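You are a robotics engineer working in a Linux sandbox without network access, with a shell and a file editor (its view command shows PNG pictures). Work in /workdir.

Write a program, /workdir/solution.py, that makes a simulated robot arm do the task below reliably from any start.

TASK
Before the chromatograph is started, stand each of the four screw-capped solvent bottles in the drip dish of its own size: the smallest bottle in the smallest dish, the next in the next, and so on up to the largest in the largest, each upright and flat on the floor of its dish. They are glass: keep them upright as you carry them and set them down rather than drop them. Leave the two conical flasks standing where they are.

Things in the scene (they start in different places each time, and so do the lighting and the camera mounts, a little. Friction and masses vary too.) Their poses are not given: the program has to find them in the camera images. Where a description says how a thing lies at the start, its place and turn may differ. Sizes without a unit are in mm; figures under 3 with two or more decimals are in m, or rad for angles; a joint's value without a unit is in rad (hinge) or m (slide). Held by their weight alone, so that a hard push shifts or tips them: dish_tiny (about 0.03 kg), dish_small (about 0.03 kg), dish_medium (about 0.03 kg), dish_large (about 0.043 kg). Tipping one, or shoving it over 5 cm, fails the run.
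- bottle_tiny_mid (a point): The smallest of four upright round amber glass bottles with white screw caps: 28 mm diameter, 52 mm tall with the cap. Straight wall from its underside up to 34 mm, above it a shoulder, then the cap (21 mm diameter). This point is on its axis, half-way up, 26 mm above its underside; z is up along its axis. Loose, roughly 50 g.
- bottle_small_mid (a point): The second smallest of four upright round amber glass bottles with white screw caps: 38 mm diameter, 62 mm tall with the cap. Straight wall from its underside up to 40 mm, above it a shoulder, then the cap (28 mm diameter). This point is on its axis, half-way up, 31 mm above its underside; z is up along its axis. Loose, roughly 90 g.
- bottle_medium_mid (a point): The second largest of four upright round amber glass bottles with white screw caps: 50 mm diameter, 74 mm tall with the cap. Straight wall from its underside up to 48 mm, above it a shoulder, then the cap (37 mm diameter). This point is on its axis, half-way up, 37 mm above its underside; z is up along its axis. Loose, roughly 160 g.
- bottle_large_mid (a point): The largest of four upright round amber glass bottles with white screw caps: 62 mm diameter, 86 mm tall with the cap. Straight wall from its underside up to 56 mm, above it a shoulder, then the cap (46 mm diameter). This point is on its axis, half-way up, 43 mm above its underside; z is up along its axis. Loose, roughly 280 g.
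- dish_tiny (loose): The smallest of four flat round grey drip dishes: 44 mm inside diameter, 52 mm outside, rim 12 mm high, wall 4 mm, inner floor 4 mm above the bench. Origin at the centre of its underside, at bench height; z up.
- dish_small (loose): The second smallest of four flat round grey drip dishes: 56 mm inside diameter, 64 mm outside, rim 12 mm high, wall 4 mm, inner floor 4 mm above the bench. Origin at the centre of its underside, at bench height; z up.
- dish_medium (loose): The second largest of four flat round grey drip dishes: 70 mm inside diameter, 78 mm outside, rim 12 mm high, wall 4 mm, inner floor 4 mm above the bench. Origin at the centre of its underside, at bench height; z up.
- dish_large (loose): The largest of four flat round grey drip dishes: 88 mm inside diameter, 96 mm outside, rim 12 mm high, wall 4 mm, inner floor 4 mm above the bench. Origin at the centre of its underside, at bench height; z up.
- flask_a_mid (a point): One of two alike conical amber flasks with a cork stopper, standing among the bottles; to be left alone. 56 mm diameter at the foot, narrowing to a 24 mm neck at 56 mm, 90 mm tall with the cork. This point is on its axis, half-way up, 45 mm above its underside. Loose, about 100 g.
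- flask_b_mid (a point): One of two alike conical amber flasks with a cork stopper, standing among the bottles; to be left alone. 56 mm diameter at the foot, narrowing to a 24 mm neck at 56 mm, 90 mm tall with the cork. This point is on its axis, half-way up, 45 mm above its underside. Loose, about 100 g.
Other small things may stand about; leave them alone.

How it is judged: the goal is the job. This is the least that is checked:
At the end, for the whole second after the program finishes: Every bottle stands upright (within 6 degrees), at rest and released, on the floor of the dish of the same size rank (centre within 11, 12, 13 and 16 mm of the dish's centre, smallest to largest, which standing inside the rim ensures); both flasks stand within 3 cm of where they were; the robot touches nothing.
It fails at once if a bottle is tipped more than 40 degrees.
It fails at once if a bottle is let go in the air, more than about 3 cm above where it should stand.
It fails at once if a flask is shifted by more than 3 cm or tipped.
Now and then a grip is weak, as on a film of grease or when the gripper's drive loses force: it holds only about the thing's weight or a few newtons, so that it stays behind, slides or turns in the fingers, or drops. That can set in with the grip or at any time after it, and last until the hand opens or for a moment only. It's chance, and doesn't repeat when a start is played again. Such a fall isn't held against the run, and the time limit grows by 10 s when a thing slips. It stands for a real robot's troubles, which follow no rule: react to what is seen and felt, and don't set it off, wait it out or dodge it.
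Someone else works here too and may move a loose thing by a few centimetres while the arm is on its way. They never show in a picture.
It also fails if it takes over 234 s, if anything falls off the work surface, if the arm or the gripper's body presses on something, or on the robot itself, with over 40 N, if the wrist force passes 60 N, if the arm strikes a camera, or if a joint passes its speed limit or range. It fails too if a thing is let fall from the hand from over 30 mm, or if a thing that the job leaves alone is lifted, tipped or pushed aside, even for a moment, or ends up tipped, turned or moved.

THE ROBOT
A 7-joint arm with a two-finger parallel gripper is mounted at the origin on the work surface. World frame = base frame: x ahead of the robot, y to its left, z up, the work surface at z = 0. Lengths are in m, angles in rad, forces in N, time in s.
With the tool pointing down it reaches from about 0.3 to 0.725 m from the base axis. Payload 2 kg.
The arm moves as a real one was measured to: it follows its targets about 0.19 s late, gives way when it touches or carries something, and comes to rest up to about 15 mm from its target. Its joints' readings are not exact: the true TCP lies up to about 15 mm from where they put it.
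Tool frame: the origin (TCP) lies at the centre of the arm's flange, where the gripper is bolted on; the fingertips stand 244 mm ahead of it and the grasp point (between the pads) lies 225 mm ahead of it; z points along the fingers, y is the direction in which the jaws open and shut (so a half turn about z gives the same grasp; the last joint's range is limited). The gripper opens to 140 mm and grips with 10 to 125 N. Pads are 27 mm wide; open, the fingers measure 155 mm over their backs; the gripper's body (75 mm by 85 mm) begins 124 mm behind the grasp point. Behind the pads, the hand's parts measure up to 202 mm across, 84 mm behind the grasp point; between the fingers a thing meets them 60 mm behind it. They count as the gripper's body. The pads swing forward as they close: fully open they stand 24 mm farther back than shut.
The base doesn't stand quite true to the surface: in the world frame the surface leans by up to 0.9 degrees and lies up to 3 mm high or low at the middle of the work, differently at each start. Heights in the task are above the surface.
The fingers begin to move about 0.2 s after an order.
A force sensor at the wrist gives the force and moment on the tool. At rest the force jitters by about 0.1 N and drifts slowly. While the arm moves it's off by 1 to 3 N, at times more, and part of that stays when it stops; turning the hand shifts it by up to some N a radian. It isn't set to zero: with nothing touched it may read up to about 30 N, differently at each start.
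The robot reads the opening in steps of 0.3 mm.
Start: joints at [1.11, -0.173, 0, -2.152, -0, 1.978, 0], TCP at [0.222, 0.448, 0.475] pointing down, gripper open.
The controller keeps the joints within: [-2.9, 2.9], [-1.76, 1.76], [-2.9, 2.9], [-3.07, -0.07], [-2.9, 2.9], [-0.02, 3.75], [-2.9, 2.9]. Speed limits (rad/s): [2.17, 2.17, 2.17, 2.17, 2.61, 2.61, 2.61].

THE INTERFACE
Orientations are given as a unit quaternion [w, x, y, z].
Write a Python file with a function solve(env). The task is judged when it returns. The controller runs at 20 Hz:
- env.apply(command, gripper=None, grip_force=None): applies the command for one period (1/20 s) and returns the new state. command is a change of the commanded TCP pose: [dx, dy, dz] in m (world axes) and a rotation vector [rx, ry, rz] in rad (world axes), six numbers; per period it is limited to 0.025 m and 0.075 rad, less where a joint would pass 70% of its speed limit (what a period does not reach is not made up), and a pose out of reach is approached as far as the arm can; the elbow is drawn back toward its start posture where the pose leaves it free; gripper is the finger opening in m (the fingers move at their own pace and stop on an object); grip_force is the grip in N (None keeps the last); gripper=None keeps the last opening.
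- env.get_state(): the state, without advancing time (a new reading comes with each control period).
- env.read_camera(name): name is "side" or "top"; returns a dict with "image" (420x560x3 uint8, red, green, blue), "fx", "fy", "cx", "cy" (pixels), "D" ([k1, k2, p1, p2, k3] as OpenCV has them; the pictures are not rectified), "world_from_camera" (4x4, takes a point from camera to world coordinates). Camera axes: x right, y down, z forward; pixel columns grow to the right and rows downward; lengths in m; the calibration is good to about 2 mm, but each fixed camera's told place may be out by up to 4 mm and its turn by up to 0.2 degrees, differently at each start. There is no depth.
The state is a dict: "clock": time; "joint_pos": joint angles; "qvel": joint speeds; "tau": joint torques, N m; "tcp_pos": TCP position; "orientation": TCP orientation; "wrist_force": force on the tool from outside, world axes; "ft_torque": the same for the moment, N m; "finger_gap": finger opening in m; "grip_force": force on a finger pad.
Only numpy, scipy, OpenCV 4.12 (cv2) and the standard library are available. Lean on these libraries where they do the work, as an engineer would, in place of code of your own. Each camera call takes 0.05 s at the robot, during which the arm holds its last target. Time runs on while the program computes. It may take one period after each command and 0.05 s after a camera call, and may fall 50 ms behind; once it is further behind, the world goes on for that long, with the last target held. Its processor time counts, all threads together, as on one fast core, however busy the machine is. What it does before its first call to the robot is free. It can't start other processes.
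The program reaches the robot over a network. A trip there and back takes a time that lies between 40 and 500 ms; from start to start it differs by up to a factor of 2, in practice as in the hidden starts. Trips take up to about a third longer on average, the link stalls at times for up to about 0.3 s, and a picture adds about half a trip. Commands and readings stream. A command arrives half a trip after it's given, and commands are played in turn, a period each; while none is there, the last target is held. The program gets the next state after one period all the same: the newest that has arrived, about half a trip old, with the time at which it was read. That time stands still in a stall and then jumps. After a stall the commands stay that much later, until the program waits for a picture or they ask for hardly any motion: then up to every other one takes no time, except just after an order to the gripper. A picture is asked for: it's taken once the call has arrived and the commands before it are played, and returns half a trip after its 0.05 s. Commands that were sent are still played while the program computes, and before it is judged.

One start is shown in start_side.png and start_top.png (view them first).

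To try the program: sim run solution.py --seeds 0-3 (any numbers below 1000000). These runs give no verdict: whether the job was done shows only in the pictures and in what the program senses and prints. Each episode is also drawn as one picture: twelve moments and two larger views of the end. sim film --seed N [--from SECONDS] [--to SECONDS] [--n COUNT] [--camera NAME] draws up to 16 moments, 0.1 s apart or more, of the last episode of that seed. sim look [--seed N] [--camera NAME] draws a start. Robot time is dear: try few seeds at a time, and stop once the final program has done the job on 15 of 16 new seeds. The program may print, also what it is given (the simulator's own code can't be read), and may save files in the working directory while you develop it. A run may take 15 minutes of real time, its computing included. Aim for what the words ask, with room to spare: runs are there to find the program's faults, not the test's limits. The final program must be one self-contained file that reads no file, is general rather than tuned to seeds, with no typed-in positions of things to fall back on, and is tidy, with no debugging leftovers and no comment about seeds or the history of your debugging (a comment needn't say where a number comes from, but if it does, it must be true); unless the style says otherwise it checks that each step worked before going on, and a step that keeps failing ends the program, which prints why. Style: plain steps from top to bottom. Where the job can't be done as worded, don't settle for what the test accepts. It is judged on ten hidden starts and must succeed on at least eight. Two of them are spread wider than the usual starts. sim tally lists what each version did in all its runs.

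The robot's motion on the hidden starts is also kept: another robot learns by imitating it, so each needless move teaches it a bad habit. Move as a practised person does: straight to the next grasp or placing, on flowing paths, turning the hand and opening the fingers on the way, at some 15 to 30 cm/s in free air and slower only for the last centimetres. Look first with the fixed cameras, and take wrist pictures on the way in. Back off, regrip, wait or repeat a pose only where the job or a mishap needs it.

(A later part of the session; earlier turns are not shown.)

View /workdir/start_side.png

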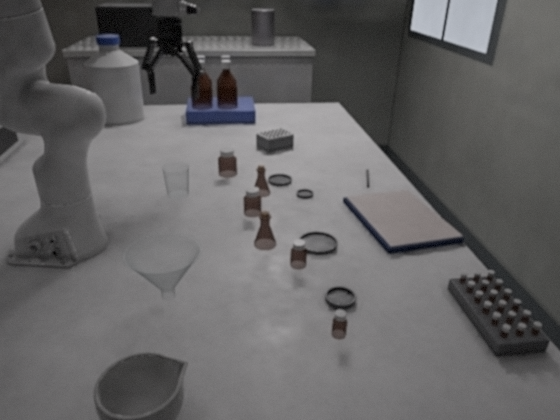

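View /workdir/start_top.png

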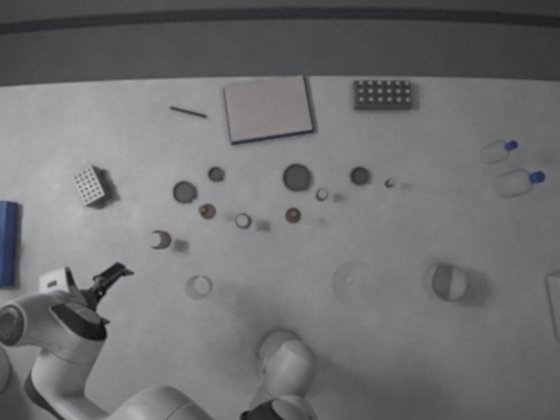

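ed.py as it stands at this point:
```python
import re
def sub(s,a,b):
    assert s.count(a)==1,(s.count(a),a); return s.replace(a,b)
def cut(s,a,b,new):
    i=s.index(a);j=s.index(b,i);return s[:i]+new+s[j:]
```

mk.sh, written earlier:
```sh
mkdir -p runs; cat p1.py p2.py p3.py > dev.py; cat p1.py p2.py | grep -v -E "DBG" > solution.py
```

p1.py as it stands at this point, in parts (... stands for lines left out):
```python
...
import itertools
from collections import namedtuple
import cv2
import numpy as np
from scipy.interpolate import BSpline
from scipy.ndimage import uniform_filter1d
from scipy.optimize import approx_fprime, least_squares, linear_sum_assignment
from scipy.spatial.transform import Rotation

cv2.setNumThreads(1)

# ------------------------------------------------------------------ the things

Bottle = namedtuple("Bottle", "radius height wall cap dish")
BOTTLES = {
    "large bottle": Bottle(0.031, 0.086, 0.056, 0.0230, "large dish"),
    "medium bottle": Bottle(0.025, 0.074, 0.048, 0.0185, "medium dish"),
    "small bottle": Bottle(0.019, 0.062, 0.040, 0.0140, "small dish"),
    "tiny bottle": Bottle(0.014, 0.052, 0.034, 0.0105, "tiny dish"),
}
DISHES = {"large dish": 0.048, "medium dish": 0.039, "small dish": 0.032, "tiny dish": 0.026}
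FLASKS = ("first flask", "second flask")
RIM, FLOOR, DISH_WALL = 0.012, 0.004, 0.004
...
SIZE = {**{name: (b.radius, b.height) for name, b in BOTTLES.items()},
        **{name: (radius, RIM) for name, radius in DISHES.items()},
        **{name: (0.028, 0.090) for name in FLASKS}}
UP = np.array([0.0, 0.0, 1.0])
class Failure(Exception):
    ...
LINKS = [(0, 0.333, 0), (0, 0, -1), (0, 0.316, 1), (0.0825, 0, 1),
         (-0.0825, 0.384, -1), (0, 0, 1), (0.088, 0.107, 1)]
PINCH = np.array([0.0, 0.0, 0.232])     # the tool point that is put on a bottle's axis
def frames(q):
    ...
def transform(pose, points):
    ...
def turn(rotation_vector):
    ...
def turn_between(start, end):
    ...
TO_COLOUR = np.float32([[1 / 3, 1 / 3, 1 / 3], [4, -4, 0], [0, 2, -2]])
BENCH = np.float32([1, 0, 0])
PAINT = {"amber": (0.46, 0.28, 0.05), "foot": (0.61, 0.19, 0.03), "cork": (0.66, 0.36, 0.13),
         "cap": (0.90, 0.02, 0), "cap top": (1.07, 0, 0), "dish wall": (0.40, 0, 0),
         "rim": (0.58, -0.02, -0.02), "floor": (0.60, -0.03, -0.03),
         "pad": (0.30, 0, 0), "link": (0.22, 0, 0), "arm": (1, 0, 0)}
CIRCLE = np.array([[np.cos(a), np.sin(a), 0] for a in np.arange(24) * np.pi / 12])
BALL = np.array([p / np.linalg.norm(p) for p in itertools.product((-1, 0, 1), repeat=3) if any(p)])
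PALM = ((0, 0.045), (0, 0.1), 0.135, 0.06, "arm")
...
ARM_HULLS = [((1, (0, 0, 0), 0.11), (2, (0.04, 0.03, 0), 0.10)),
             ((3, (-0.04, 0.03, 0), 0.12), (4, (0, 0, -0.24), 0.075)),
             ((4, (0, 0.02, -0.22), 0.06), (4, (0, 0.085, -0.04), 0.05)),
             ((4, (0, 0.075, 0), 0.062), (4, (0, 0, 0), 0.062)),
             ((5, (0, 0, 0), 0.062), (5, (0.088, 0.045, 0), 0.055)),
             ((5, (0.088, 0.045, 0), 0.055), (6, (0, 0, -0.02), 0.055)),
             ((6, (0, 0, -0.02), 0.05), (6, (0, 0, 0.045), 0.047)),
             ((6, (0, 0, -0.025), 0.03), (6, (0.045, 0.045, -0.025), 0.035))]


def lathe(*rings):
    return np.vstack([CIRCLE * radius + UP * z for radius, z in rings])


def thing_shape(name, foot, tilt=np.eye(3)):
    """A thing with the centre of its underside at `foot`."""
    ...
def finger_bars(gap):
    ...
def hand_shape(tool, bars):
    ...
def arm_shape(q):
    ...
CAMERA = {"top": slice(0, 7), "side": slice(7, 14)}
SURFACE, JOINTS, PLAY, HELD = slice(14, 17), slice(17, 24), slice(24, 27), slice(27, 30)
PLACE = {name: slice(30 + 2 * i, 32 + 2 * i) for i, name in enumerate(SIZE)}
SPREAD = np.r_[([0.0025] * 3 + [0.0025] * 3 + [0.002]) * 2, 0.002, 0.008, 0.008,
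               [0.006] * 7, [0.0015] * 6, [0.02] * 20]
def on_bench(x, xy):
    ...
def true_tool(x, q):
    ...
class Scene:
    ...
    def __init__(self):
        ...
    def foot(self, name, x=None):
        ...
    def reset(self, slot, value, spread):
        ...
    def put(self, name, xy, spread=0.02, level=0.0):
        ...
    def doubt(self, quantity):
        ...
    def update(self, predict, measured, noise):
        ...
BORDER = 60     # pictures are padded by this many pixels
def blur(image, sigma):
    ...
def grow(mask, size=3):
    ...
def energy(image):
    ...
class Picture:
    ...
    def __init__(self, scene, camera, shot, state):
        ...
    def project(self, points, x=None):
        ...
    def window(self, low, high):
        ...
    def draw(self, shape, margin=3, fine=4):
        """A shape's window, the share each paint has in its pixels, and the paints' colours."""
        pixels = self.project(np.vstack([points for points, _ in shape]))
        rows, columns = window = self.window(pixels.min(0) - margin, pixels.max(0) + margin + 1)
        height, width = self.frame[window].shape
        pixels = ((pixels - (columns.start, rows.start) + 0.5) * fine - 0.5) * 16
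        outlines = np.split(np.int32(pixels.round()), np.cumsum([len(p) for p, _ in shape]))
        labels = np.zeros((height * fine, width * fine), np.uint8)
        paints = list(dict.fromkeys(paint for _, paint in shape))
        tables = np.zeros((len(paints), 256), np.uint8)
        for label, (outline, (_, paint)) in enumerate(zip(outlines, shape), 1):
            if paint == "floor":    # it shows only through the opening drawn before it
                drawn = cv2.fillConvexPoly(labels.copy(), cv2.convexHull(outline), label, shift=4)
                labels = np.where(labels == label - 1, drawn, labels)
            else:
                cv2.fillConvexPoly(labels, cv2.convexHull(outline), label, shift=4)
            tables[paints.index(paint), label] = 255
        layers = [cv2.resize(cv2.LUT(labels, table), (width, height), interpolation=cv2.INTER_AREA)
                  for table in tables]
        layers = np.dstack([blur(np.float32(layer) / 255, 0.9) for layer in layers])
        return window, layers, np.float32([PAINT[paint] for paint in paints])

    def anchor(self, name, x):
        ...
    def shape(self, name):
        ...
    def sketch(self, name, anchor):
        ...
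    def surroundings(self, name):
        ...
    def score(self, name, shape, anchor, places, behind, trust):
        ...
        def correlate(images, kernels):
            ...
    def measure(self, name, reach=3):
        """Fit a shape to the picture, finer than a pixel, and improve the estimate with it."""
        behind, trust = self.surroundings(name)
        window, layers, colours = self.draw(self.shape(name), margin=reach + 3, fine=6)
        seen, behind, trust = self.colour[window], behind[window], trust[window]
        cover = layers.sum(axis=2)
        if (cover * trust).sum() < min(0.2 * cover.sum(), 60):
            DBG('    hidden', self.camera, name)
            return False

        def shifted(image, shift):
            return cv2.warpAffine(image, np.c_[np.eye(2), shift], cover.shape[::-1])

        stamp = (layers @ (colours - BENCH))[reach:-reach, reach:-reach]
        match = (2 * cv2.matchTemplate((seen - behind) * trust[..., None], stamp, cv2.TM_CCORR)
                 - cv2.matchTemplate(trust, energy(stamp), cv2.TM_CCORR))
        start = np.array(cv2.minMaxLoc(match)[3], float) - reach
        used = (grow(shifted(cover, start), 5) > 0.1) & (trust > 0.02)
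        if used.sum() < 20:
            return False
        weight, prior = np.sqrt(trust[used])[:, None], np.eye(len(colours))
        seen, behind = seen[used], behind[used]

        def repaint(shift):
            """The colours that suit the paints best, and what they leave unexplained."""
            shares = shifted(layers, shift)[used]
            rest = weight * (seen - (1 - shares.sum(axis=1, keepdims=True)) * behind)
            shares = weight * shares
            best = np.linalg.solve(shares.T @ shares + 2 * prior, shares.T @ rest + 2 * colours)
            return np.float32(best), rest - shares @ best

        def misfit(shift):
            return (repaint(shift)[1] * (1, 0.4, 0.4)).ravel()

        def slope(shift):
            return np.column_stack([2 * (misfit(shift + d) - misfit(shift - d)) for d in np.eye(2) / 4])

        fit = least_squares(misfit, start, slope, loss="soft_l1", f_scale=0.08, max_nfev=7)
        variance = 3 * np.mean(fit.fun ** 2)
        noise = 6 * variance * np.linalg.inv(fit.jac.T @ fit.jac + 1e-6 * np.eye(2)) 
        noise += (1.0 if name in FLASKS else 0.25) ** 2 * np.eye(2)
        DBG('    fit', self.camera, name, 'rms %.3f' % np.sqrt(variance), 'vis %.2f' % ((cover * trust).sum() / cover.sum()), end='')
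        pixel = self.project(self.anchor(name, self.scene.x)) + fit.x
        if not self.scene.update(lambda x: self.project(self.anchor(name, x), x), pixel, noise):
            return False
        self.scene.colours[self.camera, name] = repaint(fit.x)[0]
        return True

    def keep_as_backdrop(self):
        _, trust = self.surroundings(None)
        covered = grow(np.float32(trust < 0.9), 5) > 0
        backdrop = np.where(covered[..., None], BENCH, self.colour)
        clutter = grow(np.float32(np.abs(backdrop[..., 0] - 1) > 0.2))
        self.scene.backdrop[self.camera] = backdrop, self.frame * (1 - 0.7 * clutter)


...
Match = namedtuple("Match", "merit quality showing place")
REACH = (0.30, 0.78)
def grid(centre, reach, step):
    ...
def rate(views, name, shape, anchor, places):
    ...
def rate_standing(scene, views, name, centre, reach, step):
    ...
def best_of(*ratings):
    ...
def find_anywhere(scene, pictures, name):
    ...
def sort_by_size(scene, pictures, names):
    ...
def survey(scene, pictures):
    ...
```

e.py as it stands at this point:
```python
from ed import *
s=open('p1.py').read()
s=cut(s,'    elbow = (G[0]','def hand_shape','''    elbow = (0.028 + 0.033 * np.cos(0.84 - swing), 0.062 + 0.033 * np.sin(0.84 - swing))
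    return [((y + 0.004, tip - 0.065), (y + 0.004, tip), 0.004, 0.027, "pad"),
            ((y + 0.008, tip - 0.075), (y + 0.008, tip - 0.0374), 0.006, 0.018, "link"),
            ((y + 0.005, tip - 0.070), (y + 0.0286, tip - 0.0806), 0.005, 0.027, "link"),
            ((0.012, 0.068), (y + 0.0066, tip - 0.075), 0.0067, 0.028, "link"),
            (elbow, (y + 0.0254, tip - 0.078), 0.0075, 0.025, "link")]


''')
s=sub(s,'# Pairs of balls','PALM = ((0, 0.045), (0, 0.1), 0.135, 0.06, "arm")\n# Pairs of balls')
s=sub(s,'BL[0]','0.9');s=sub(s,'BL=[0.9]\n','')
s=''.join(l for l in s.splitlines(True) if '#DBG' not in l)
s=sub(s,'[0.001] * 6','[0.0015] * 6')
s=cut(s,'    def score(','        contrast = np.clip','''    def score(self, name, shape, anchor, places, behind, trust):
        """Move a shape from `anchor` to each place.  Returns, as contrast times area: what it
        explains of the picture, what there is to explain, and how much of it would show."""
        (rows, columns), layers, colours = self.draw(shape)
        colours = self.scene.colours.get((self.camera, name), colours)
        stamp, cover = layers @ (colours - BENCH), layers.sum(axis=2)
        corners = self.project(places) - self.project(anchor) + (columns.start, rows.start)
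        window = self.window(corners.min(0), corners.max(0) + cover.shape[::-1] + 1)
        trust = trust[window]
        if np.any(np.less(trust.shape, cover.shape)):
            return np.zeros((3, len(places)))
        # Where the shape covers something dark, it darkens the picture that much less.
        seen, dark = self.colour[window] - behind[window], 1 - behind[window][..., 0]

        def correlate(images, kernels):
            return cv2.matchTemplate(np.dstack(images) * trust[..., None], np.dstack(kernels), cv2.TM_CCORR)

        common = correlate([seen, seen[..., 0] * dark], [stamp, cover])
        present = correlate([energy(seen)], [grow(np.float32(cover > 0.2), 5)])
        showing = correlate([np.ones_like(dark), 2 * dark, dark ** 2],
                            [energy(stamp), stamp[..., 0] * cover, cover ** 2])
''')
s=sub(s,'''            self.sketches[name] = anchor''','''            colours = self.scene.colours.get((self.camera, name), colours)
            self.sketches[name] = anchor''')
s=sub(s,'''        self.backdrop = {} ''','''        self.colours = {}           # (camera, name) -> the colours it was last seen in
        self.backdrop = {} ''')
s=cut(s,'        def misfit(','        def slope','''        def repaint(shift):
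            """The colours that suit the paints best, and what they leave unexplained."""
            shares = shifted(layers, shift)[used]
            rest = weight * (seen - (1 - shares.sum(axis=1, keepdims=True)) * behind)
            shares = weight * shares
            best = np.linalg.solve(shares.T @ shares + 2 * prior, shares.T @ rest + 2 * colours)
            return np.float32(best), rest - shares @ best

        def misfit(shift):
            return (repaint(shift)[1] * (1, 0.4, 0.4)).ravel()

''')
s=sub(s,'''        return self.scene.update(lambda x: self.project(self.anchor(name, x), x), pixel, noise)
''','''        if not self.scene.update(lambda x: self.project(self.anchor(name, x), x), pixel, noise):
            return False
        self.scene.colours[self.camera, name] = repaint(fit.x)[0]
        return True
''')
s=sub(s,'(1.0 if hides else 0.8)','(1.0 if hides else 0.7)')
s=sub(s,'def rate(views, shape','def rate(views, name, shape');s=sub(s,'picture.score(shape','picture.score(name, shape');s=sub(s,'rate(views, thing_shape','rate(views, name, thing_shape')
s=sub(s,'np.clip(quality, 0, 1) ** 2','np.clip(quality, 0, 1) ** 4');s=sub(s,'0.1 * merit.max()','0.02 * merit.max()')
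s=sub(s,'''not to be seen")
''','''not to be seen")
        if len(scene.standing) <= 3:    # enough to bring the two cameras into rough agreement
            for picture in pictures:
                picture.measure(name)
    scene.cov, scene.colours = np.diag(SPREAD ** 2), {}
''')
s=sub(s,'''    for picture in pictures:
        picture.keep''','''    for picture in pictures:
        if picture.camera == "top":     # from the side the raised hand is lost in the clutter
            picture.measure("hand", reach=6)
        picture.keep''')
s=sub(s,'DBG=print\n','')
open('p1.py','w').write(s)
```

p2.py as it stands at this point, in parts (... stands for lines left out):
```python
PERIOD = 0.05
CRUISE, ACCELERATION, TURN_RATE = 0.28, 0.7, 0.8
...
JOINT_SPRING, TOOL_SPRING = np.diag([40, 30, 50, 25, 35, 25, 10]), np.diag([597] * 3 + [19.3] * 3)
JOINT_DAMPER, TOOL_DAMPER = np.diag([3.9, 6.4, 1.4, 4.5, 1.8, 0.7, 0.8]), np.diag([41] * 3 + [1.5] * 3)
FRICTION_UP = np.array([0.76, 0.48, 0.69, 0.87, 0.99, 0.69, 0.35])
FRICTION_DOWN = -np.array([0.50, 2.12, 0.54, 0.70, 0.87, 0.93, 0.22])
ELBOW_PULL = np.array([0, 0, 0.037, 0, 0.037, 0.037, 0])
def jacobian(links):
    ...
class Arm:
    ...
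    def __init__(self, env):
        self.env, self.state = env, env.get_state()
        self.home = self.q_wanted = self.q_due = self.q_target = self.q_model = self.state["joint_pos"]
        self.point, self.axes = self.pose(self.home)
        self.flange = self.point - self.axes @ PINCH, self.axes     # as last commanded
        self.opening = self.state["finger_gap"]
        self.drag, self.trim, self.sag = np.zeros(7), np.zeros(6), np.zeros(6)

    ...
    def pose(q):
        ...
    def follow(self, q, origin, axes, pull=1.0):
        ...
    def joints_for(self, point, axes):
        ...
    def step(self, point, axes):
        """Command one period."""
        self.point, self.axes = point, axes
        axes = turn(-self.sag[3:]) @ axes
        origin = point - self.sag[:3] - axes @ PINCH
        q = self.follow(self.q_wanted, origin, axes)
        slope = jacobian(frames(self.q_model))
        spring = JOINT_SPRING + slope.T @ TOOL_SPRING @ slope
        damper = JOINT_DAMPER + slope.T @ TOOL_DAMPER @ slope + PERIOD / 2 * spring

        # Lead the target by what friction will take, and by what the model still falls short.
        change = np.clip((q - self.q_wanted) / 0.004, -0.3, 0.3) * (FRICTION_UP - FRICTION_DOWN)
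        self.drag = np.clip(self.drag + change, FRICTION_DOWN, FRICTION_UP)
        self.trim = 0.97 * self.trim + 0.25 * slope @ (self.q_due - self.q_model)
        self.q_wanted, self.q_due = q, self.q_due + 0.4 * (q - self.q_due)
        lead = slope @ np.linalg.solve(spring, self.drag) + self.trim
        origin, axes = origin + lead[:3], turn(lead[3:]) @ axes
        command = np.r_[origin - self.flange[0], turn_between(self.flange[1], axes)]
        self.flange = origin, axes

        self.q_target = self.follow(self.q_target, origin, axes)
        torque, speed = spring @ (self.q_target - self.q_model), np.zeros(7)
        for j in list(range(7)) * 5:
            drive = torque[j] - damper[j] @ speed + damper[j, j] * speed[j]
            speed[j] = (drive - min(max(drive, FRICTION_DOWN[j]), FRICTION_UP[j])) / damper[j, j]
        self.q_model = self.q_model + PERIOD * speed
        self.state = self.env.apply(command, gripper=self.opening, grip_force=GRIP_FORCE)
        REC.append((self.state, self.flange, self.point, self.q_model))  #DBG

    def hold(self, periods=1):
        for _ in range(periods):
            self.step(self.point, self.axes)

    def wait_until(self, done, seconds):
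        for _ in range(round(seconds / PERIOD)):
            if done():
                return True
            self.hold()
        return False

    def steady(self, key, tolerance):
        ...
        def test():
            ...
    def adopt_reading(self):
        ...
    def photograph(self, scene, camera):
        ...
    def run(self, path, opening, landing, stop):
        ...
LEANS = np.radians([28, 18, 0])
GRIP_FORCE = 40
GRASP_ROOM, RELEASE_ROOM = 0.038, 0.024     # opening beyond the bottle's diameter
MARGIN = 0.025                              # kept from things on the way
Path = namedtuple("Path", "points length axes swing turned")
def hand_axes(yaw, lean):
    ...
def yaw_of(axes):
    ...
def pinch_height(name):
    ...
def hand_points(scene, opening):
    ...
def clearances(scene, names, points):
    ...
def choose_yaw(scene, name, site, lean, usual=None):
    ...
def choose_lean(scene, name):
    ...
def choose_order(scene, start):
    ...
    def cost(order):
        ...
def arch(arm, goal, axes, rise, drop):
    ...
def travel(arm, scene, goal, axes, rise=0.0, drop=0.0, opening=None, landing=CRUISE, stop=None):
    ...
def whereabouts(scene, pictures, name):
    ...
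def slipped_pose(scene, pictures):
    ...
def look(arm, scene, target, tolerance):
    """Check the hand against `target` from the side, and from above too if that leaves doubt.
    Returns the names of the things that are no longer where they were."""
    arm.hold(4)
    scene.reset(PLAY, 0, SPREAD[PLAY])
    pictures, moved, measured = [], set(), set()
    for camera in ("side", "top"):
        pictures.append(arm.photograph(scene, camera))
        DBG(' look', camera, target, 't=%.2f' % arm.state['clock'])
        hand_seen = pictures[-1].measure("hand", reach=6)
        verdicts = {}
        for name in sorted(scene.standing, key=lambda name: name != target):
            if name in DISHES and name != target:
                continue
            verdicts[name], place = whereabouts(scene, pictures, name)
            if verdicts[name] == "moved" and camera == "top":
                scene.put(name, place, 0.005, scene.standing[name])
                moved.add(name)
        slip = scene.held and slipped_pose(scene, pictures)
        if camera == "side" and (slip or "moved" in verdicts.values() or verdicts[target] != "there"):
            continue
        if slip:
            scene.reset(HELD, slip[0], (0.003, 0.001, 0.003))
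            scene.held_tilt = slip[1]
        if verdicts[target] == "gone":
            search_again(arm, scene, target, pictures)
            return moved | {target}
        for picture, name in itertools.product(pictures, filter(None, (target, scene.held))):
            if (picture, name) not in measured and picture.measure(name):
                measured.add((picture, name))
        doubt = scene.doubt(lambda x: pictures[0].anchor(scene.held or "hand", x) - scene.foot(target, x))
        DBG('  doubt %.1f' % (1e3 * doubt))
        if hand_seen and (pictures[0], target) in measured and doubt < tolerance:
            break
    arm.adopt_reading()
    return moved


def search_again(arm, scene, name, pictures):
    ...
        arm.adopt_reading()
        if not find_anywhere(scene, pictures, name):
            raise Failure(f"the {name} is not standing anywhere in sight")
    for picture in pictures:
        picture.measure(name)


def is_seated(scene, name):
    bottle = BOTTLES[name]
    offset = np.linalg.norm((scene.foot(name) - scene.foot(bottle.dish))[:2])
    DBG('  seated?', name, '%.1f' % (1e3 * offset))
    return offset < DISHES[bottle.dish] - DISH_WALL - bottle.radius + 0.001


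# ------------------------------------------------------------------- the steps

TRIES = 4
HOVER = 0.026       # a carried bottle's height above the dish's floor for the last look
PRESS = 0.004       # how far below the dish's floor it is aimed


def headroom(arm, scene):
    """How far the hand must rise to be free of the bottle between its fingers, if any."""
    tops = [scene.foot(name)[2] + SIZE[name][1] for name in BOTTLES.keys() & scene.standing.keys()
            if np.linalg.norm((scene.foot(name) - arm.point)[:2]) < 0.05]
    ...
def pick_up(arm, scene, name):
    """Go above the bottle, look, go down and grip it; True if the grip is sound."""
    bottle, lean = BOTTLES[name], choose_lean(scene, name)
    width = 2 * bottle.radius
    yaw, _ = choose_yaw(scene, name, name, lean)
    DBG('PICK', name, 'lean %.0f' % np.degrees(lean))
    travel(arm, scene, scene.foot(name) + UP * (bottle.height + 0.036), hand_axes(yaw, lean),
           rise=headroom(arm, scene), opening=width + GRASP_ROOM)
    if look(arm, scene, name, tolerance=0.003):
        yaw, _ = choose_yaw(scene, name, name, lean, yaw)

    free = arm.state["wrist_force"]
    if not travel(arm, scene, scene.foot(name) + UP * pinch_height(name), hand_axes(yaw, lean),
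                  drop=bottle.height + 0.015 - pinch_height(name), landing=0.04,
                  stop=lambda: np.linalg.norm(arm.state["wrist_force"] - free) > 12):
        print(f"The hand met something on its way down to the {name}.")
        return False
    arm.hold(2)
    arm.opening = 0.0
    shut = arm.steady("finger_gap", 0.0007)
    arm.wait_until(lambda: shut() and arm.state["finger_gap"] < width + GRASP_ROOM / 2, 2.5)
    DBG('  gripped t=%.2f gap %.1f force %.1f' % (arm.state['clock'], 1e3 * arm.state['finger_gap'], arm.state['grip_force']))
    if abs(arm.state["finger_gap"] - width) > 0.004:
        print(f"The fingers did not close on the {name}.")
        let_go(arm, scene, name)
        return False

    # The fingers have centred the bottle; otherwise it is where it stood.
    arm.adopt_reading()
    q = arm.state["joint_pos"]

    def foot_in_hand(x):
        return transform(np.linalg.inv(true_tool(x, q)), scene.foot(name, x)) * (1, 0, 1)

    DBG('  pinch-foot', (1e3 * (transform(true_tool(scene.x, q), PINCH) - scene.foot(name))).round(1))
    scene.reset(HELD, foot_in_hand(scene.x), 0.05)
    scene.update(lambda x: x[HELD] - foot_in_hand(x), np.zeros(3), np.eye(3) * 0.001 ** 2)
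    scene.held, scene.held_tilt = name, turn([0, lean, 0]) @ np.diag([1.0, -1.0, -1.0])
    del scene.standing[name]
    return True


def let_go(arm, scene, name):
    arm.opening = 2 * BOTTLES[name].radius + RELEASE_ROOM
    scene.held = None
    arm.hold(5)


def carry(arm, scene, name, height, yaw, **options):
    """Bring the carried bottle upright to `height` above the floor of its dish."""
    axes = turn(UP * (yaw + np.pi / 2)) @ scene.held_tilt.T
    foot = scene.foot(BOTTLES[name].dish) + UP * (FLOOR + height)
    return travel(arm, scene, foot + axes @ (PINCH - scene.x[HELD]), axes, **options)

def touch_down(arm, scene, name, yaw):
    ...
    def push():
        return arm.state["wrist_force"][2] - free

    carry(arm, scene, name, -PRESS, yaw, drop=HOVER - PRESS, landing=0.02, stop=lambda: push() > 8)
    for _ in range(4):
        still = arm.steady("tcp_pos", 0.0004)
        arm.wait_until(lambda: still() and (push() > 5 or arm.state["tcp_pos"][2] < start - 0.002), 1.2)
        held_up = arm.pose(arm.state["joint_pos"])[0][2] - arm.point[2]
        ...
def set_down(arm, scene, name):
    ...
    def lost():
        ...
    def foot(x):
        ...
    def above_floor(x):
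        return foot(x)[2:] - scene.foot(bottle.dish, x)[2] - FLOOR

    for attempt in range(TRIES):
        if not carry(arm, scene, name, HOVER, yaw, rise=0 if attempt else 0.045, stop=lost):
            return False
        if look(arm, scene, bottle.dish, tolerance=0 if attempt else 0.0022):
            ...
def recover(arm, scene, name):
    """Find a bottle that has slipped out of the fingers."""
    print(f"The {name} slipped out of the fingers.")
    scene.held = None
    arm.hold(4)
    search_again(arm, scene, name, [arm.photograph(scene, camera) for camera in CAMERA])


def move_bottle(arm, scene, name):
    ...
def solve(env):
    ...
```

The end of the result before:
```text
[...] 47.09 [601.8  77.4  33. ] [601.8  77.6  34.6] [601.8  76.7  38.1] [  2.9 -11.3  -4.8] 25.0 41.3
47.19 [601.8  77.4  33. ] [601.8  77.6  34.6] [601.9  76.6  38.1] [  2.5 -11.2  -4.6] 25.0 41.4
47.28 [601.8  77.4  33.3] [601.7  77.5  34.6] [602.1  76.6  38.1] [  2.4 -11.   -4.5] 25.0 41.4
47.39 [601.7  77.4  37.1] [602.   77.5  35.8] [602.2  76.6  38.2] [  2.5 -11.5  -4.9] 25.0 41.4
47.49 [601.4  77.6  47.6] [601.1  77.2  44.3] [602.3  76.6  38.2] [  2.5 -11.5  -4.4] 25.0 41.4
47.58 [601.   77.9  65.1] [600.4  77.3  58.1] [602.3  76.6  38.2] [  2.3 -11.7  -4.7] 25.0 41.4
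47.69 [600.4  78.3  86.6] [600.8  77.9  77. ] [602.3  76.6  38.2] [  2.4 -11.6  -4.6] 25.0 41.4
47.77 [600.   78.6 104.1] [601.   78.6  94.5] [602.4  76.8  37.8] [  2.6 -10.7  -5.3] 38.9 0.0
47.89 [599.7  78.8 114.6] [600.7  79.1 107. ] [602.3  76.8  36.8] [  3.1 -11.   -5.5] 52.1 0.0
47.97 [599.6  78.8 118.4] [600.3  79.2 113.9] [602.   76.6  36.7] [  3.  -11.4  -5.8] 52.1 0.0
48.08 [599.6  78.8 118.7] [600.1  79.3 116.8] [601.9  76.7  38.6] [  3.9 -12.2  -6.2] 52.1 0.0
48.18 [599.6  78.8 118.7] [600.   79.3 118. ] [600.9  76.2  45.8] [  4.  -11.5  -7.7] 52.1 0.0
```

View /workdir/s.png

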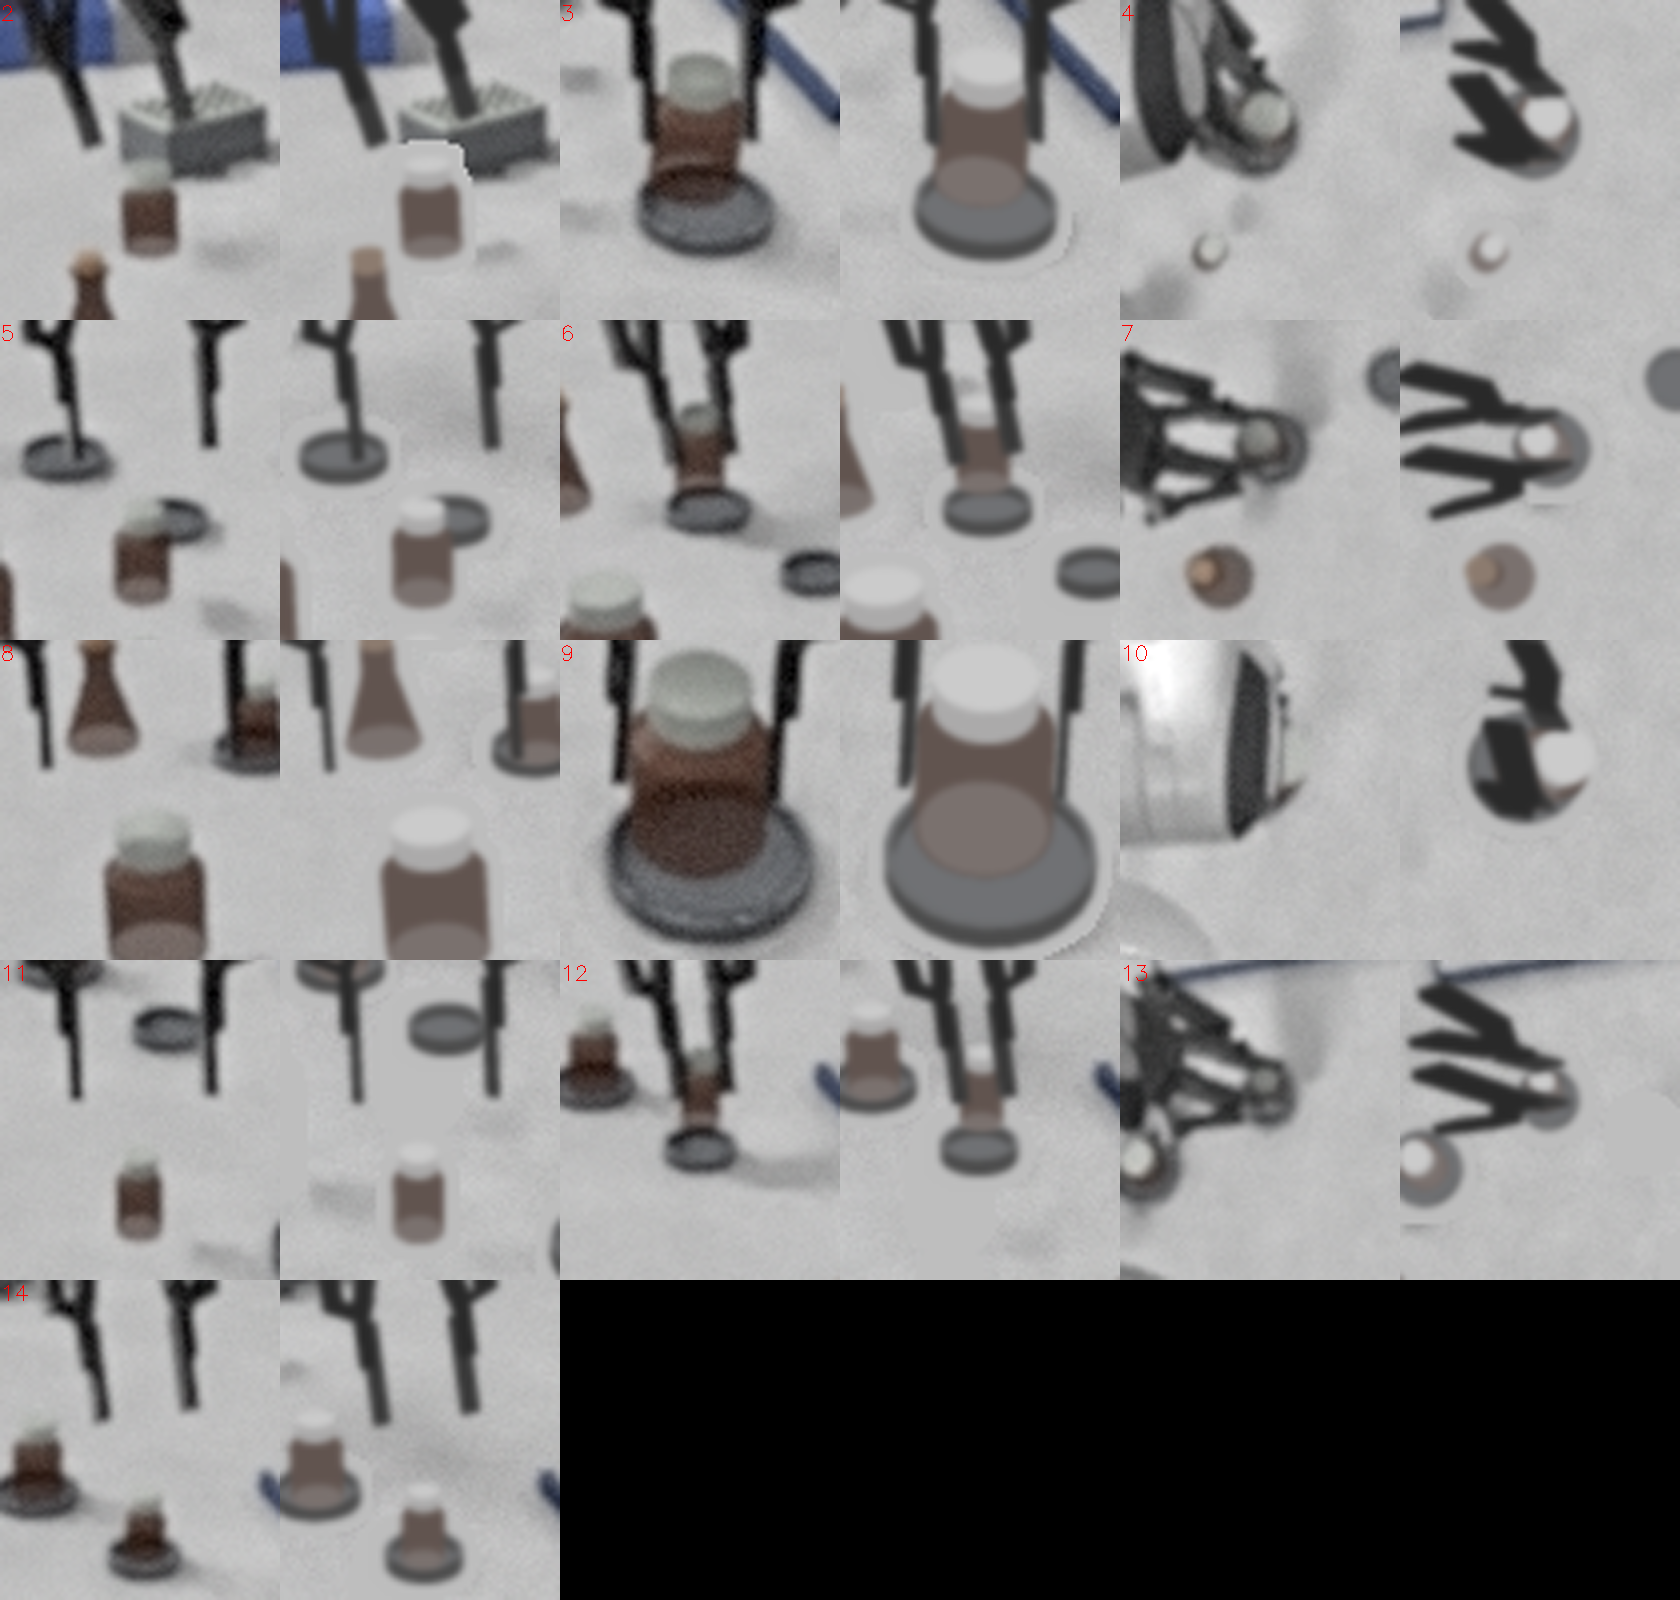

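```bash
cd /workdir; cat > e.py <<'E'
from ed import *
s=open('p1.py').read()
s=sub(s,'wall cap dish','wall cap weight dish')
for a,w in(('0.0230',2.7),('0.0185',1.6),('0.0140',0.9),('0.0105',0.5)):s=sub(s,a+', "',a+', %.1f, "'%w)
s=sub(s,'def lathe(','''def paints_of(shape):
    return list(dict.fromkeys(paint for _, paint in shape))


def is_glass(shape):
    return np.isin(paints_of(shape), ("amber", "foot"))


def lathe(''')
s=sub(s,'paints = list(dict.fromkeys(paint for _, paint in shape))','paints = paints_of(shape)')
s=sub(s,'''
        def correlate(''','''        screen = layers @ np.where(is_glass(shape), 1 - colours[:, 0], 1)

        def correlate(''')
s=sub(s,'[stamp, cover])','[stamp, screen])');s=sub(s,'stamp[..., 0] * cover, cover ** 2','stamp[..., 0] * screen, screen ** 2')
s=sub(s,'''        seen, behind = seen[used], behind[used]
''','''        seen, behind = seen[used], behind[used]
        lit = np.where(is_glass(shape), behind[:, :1], 1)
''')
s=sub(s,'shares = weight * shares','shares = weight * shares * lit')
s=sub(s,'''        window, layers, colours = self.draw(self.shape(name), margin''','''        shape = self.shape(name)
        window, layers, colours = self.draw(shape, margin''')
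s=sub(s,'''    def keep_as_backdrop''','''    def would_show(self, point, q):
        """Whether this camera sees past the arm to a point."""
        pixel = tuple(self.project(point))
        return all(cv2.pointPolygonTest(cv2.convexHull(np.float32(self.project(corners))), pixel, True) < -4
                   for corners, _ in arm_shape(q))

    def keep_as_backdrop''')
s=sub(s,'''            picture.measure("hand", reach=6)
''','''            picture.measure("hand", reach=6)
            scene.overview = picture
''')
s=sub(s,'''        self.backdrop = {} ''','''        self.overview = None        # the first picture from above
        self.backdrop = {} ''')
open('p1.py','w').write(s)
s=open('p2.py').read()
s=sub(s,'''        self.drag, self.trim''','''        self.load = 0.0     # the weight carried
        self.drag, self.trim''')
s=sub(s,'''by what friction will take, and by what the model still falls short.
''','''by what friction and load will take, and by what the model still falls short.
        bearing = self.load * slope.T @ np.r_[UP, np.cross(axes @ PINCH, UP)]
''')
s=sub(s,'solve(spring, self.drag)','solve(spring, self.drag + bearing)');s=sub(s,'self.q_target - self.q_model), np','self.q_target - self.q_model) - bearing, np')
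s=sub(s,'''        if hand_seen and (pictures[0], target) in measured and doubt < tolerance:
            break
''','''        sure = hand_seen and (pictures[0], target) in measured and doubt < tolerance
        if sure or not scene.overview.would_show(scene.foot(target), pictures[0].q):
            break
''')
s=sub(s,'''abs(arm.state["finger_gap"] - width) > 0.004''','''not -0.0055 < arm.state["finger_gap"] - width < 0.003''')
s=sub(s,'''    del scene.standing[name]
''','''    del scene.standing[name]
    arm.load = bottle.weight
''')
s=cut(s,'def let_go','def carry','''def let_go(arm, scene, name):
    """Open the fingers, meanwhile easing off any downward push."""
    arm.opening, arm.load, scene.held = 2 * BOTTLES[name].radius + RELEASE_ROOM, 0.0, None
    arm.nudge(UP * max(arm.held_up() - 0.001, 0))


''')
s=sub(s,'''    def wait_until''','''    def nudge(self, shift, periods=5):
        for _ in range(periods):
            self.step(self.point + shift / periods, self.axes)

    def held_up(self):
        return self.pose(self.state["joint_pos"])[0][2] - self.point[2]

    def wait_until''')
s=cut(s,'        held_up = arm.pose','    return False','''        DBG('  touch t=%.2f push %.1f held_up %.1f' % (arm.state['clock'], push(), 1e3 * arm.held_up()))
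        if push() > 4 or (push() > 0.6 and arm.held_up() > 0.001):
            return True
        start = arm.state["tcp_pos"][2]
        arm.nudge(-0.005 * UP)
''')
s=sub(s,'PRESS = 0.004','PRESS = 0.005')
s=sub(s,'tolerance=0 if attempt else 0.0022','tolerance=0 if attempt else 0.3 * leeway(name)')
s=sub(s,'def is_seated','''def leeway(name):
    """How far a bottle can stand from the centre of its dish."""
    return DISHES[BOTTLES[name].dish] - DISH_WALL - BOTTLES[name].radius


def is_seated''')
s=sub(s,'DISHES[bottle.dish] - DISH_WALL - bottle.radius + 0.001','leeway(name) + 0.001')
s=sub(s,'''    scene.held = None
    arm.hold(4)''','''    scene.held, arm.load = None, 0.0
    arm.hold(4)''')
open('p2.py','w').write(s)
E
python3 e.py; sh mk.sh; cat > ends.py <<'E'
import sys,cv2,re,numpy as np
O=[]
for f in re.findall(r'/workdir/pics/\S+png',open('out').read()):
    a=cv2.imread(f);O.append(cv2.putText(cv2.resize(a[800:1110,810:1050],None,fx=2,fy=2,interpolation=2),f.split('_')[-1],(0,20),0,.7,(0,0,255)))
O+=[0*O[0]]*(-len(O)%4)
cv2.imwrite('t.png',np.vstack([np.hstack(O[k:k+4]) for k in range(0,len(O),4)]))
E
sim run dev.py --seeds 2-9 > out; grep -v drawn out; python3 ends.py
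```

View /workdir/t.png

```text
seed 2: ran (49.98 s, 2.36 s of it while the program computed)
  peaks (forces smoothed over 0.04 s; joint_speed as a share of its limit): {'wrist_N': 6.66, 'joint_speed': 0.43}; upsets: ['bottle_tiny was moved 19 mm at 5.3 s']
  printed:
    All four bottles stand in their dishes.
    runs/7617853791 13 pictures
      where tiny bottle moved near q 0.39 m 0.03 s 3.58 best q 0.92 m 2.58 [ 0.016 -0.008]
      where tiny bottle moved near q 0.32 m 0.01 s 4.06 best q 0.90 m 2.69 [ 0.016 -0.008]
      down tiny bottle [ 0.9 -1.4  0.9] gap 24.6 force 41.1
      down large bottle [ 0.4 -1.7  0.3] gap 59.7 force 42.1
      down medium bottle [0.3 0.7 0.4] gap 47.4 force 39.9
      down small bottle [ 0.2 -0.8  0.5] gap 35.1 force 40.5
      seated? large bottle 2.0
      seated? medium bottle 0.6
      seated? small bottle 4.2
      seated? tiny bottle 1.8
seed 3: ran (48.47 s, 2.68 s of it while the program computed)
  peaks (forces smoothed over 0.04 s; joint_speed as a share of its limit): {'wrist_N': 6.96, 'joint_speed': 0.41}; upsets: ['bottle_tiny was moved 25 mm at 25.1 s']
  printed:
    All four bottles stand in their dishes.
    runs/7622515172 14 pictures
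      down small bottle [-0.3  1.3 -0.2] gap 35.4 force 39.4
      down large bottle [-0.9 -1.6  0.3] gap 60.4 force 40.7
      where tiny bottle moved near q 0.21 m 0.00 s 3.06 best q 0.86 m 1.09 [-0.014  0.022]
      where tiny bottle moved near q 0.21 m 0.00 s 3.06 best q 0.86 m 1.09 [-0.014  0.022]
      down tiny bottle [-1.2 -0.3  0.6] gap 24.6 force 41.3
      down medium bottle [ 0.7 -1.1 -0.9] gap 47.4 force 40.2
      seated? large bottle 1.5
      seated? medium bottle 3.8
      seated? small bottle 0.9
      seated? tiny bottle 1.0
seed 4: ran (44.55 s, 2.58 s of it while the program computed)
  peaks (forces smoothed over 0.04 s; joint_speed as a share of its limit): {'wrist_N': 6.96, 'joint_speed': 0.51}
  printed:
    All four bottles stand in their dishes.
    runs/7608781804 12 pictures
      down tiny bottle [-1.1 -0.5  0.2] gap 25.9 force 28.0
      down small bottle [-2.   0.9 -0.9] gap 35.1 force 40.7
      down large bottle [-1.1 -0.8 -0. ] gap 59.4 force 41.8
      down medium bottle [-1.4 -1.3  0.7] gap 48.0 force 39.9
      seated? large bottle 1.4
      seated? medium bottle 1.5
      seated? small bottle 1.9
      seated? tiny bottle 1.2
seed 5: ran (40.03 s, 2.55 s of it while the program computed)
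  peaks (forces smoothed over 0.04 s; joint_speed as a share of its limit): {'wrist_N': 7.61, 'joint_speed': 0.44}
  printed:
    All four bottles stand in their dishes.
    runs/7597911046 12 pictures
      down large bottle [-2.7 -1.8 -0.1] gap 60.0 force 40.6
      down small bottle [-2.9  0.   0.4] gap 35.7 force 39.8
      down medium bottle [ 0.1  2.4 -0.5] gap 47.7 force 40.3
      down tiny bottle [-0.6 -0.6  3.1] gap 25.0 force 41.2
      seated? large bottle 3.4
      seated? medium bottle 1.3
      seated? small bottle 2.8
      seated? tiny bottle 4.4
seed 6: ran (41.82 s, 2.35 s of it while the program computed)
  peaks (forces smoothed over 0.04 s; joint_speed as a share of its limit): {'wrist_N': 5.9, 'joint_speed': 0.5}
  printed:
    All four bottles stand in their dishes.
    runs/7680710115 13 pictures
      down small bottle [-4.  -0.9 -1.1] gap 35.1 force 41.1
      down medium bottle [-1.3  0.6 -0.1] gap 47.7 force 40.5
      down large bottle [-2.1 -0.6  1.1] gap 59.7 force 41.5
      down tiny bottle [ 0.3 -0.2 -0.4] gap 25.0 force 41.6
      seated? large bottle 1.8
      seated? medium bottle 1.2
      seated? small bottle 3.6
      seated? tiny bottle 2.6
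seed 7: ran (45.04 s, 2.08 s of it while the program computed)
  peaks (forces smoothed over 0.04 s; joint_speed as a share of its limit): {'wrist_N': 7.87, 'joint_speed': 0.44}
  printed:
    All four bottles stand in their dishes.
    runs/7693227261 12 pictures
      down tiny bottle [-1.8  2.   1.1] gap 25.0 force 40.7
      down large bottle [-3.7  1.1 -2.1] gap 59.7 force 41.3
      down small bottle [ 0.4 -1.7  0.4] gap 35.1 force 41.0
      down medium bottle [-0.6 -1.1  0.7] gap 47.4 force 40.3
      seated? large bottle 4.8
      seated? medium bottle 1.8
      seated? small bottle 2.2
      seated? tiny bottle 3.5
seed 8: ran (46.1 s, 2.38 s of it while the program computed)
  peaks (forces smoothed over 0.04 s; joint_speed as a share of its limit): {'wrist_N': 5.83, 'joint_speed': 0.45}; upsets: ['bottle_tiny was moved 16 mm at 10.5 s']
  printed:
    All four bottles stand in their dishes.
    runs/7718687274 13 pictures
      where tiny bottle moved near q 0.55 m 0.12 s 2.05 best q 0.86 m 1.11 [0.01  0.014]
      where tiny bottle moved near q 0.50 m 0.10 s 2.96 best q 0.88 m 1.60 [0.01  0.014]
      down medium bottle [0.1 0.6 2.1] gap 47.1 force 46.7
      down small bottle [-0.1 -0.2 -1.1] gap 36.7 force 16.7
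      down large bottle [-2.1  1.3 -0.1] gap 59.4 force 41.5
      down tiny bottle [ 0.1 -0.2  1.8] gap 24.6 force 41.9
      seated? large bottle 2.7
      seated? medium bottle 1.6
      seated? small bottle 1.5
      seated? tiny bottle 1.0
seed 9: ran (49.14 s, 2.41 s of it while the program computed)
  peaks (forces smoothed over 0.04 s; joint_speed as a share of its limit): {'wrist_N': 6.93, 'joint_speed': 0.46}; upsets: ['bottle_tiny was moved 22 mm at 4.5 s']
  printed:
    All four bottles stand in their dishes.
    runs/7722478871 13 pictures
      where tiny bottle moved near q 0.52 m 0.09 s 0.66 best q 0.89 m 1.48 [-0.018 -0.006]
      where tiny bottle moved near q 0.50 m 0.09 s 1.51 best q 0.85 m 1.55 [-0.018 -0.01 ]
      down tiny bottle [-1.9 -2.4  3.7] gap 24.6 force 45.4
      down medium bottle [-3.6  0.2 -0.8] gap 47.7 force 39.8
      down large bottle [-4.3  1.1  0.1] gap 59.7 force 41.5
      down small bottle [ 0.6 -0.7 -1.6] gap 35.4 force 40.7
      seated? large bottle 4.4
      seated? medium bottle 3.9
      seated? small bottle 1.4
      seated? tiny bottle 2.3
8 run
```

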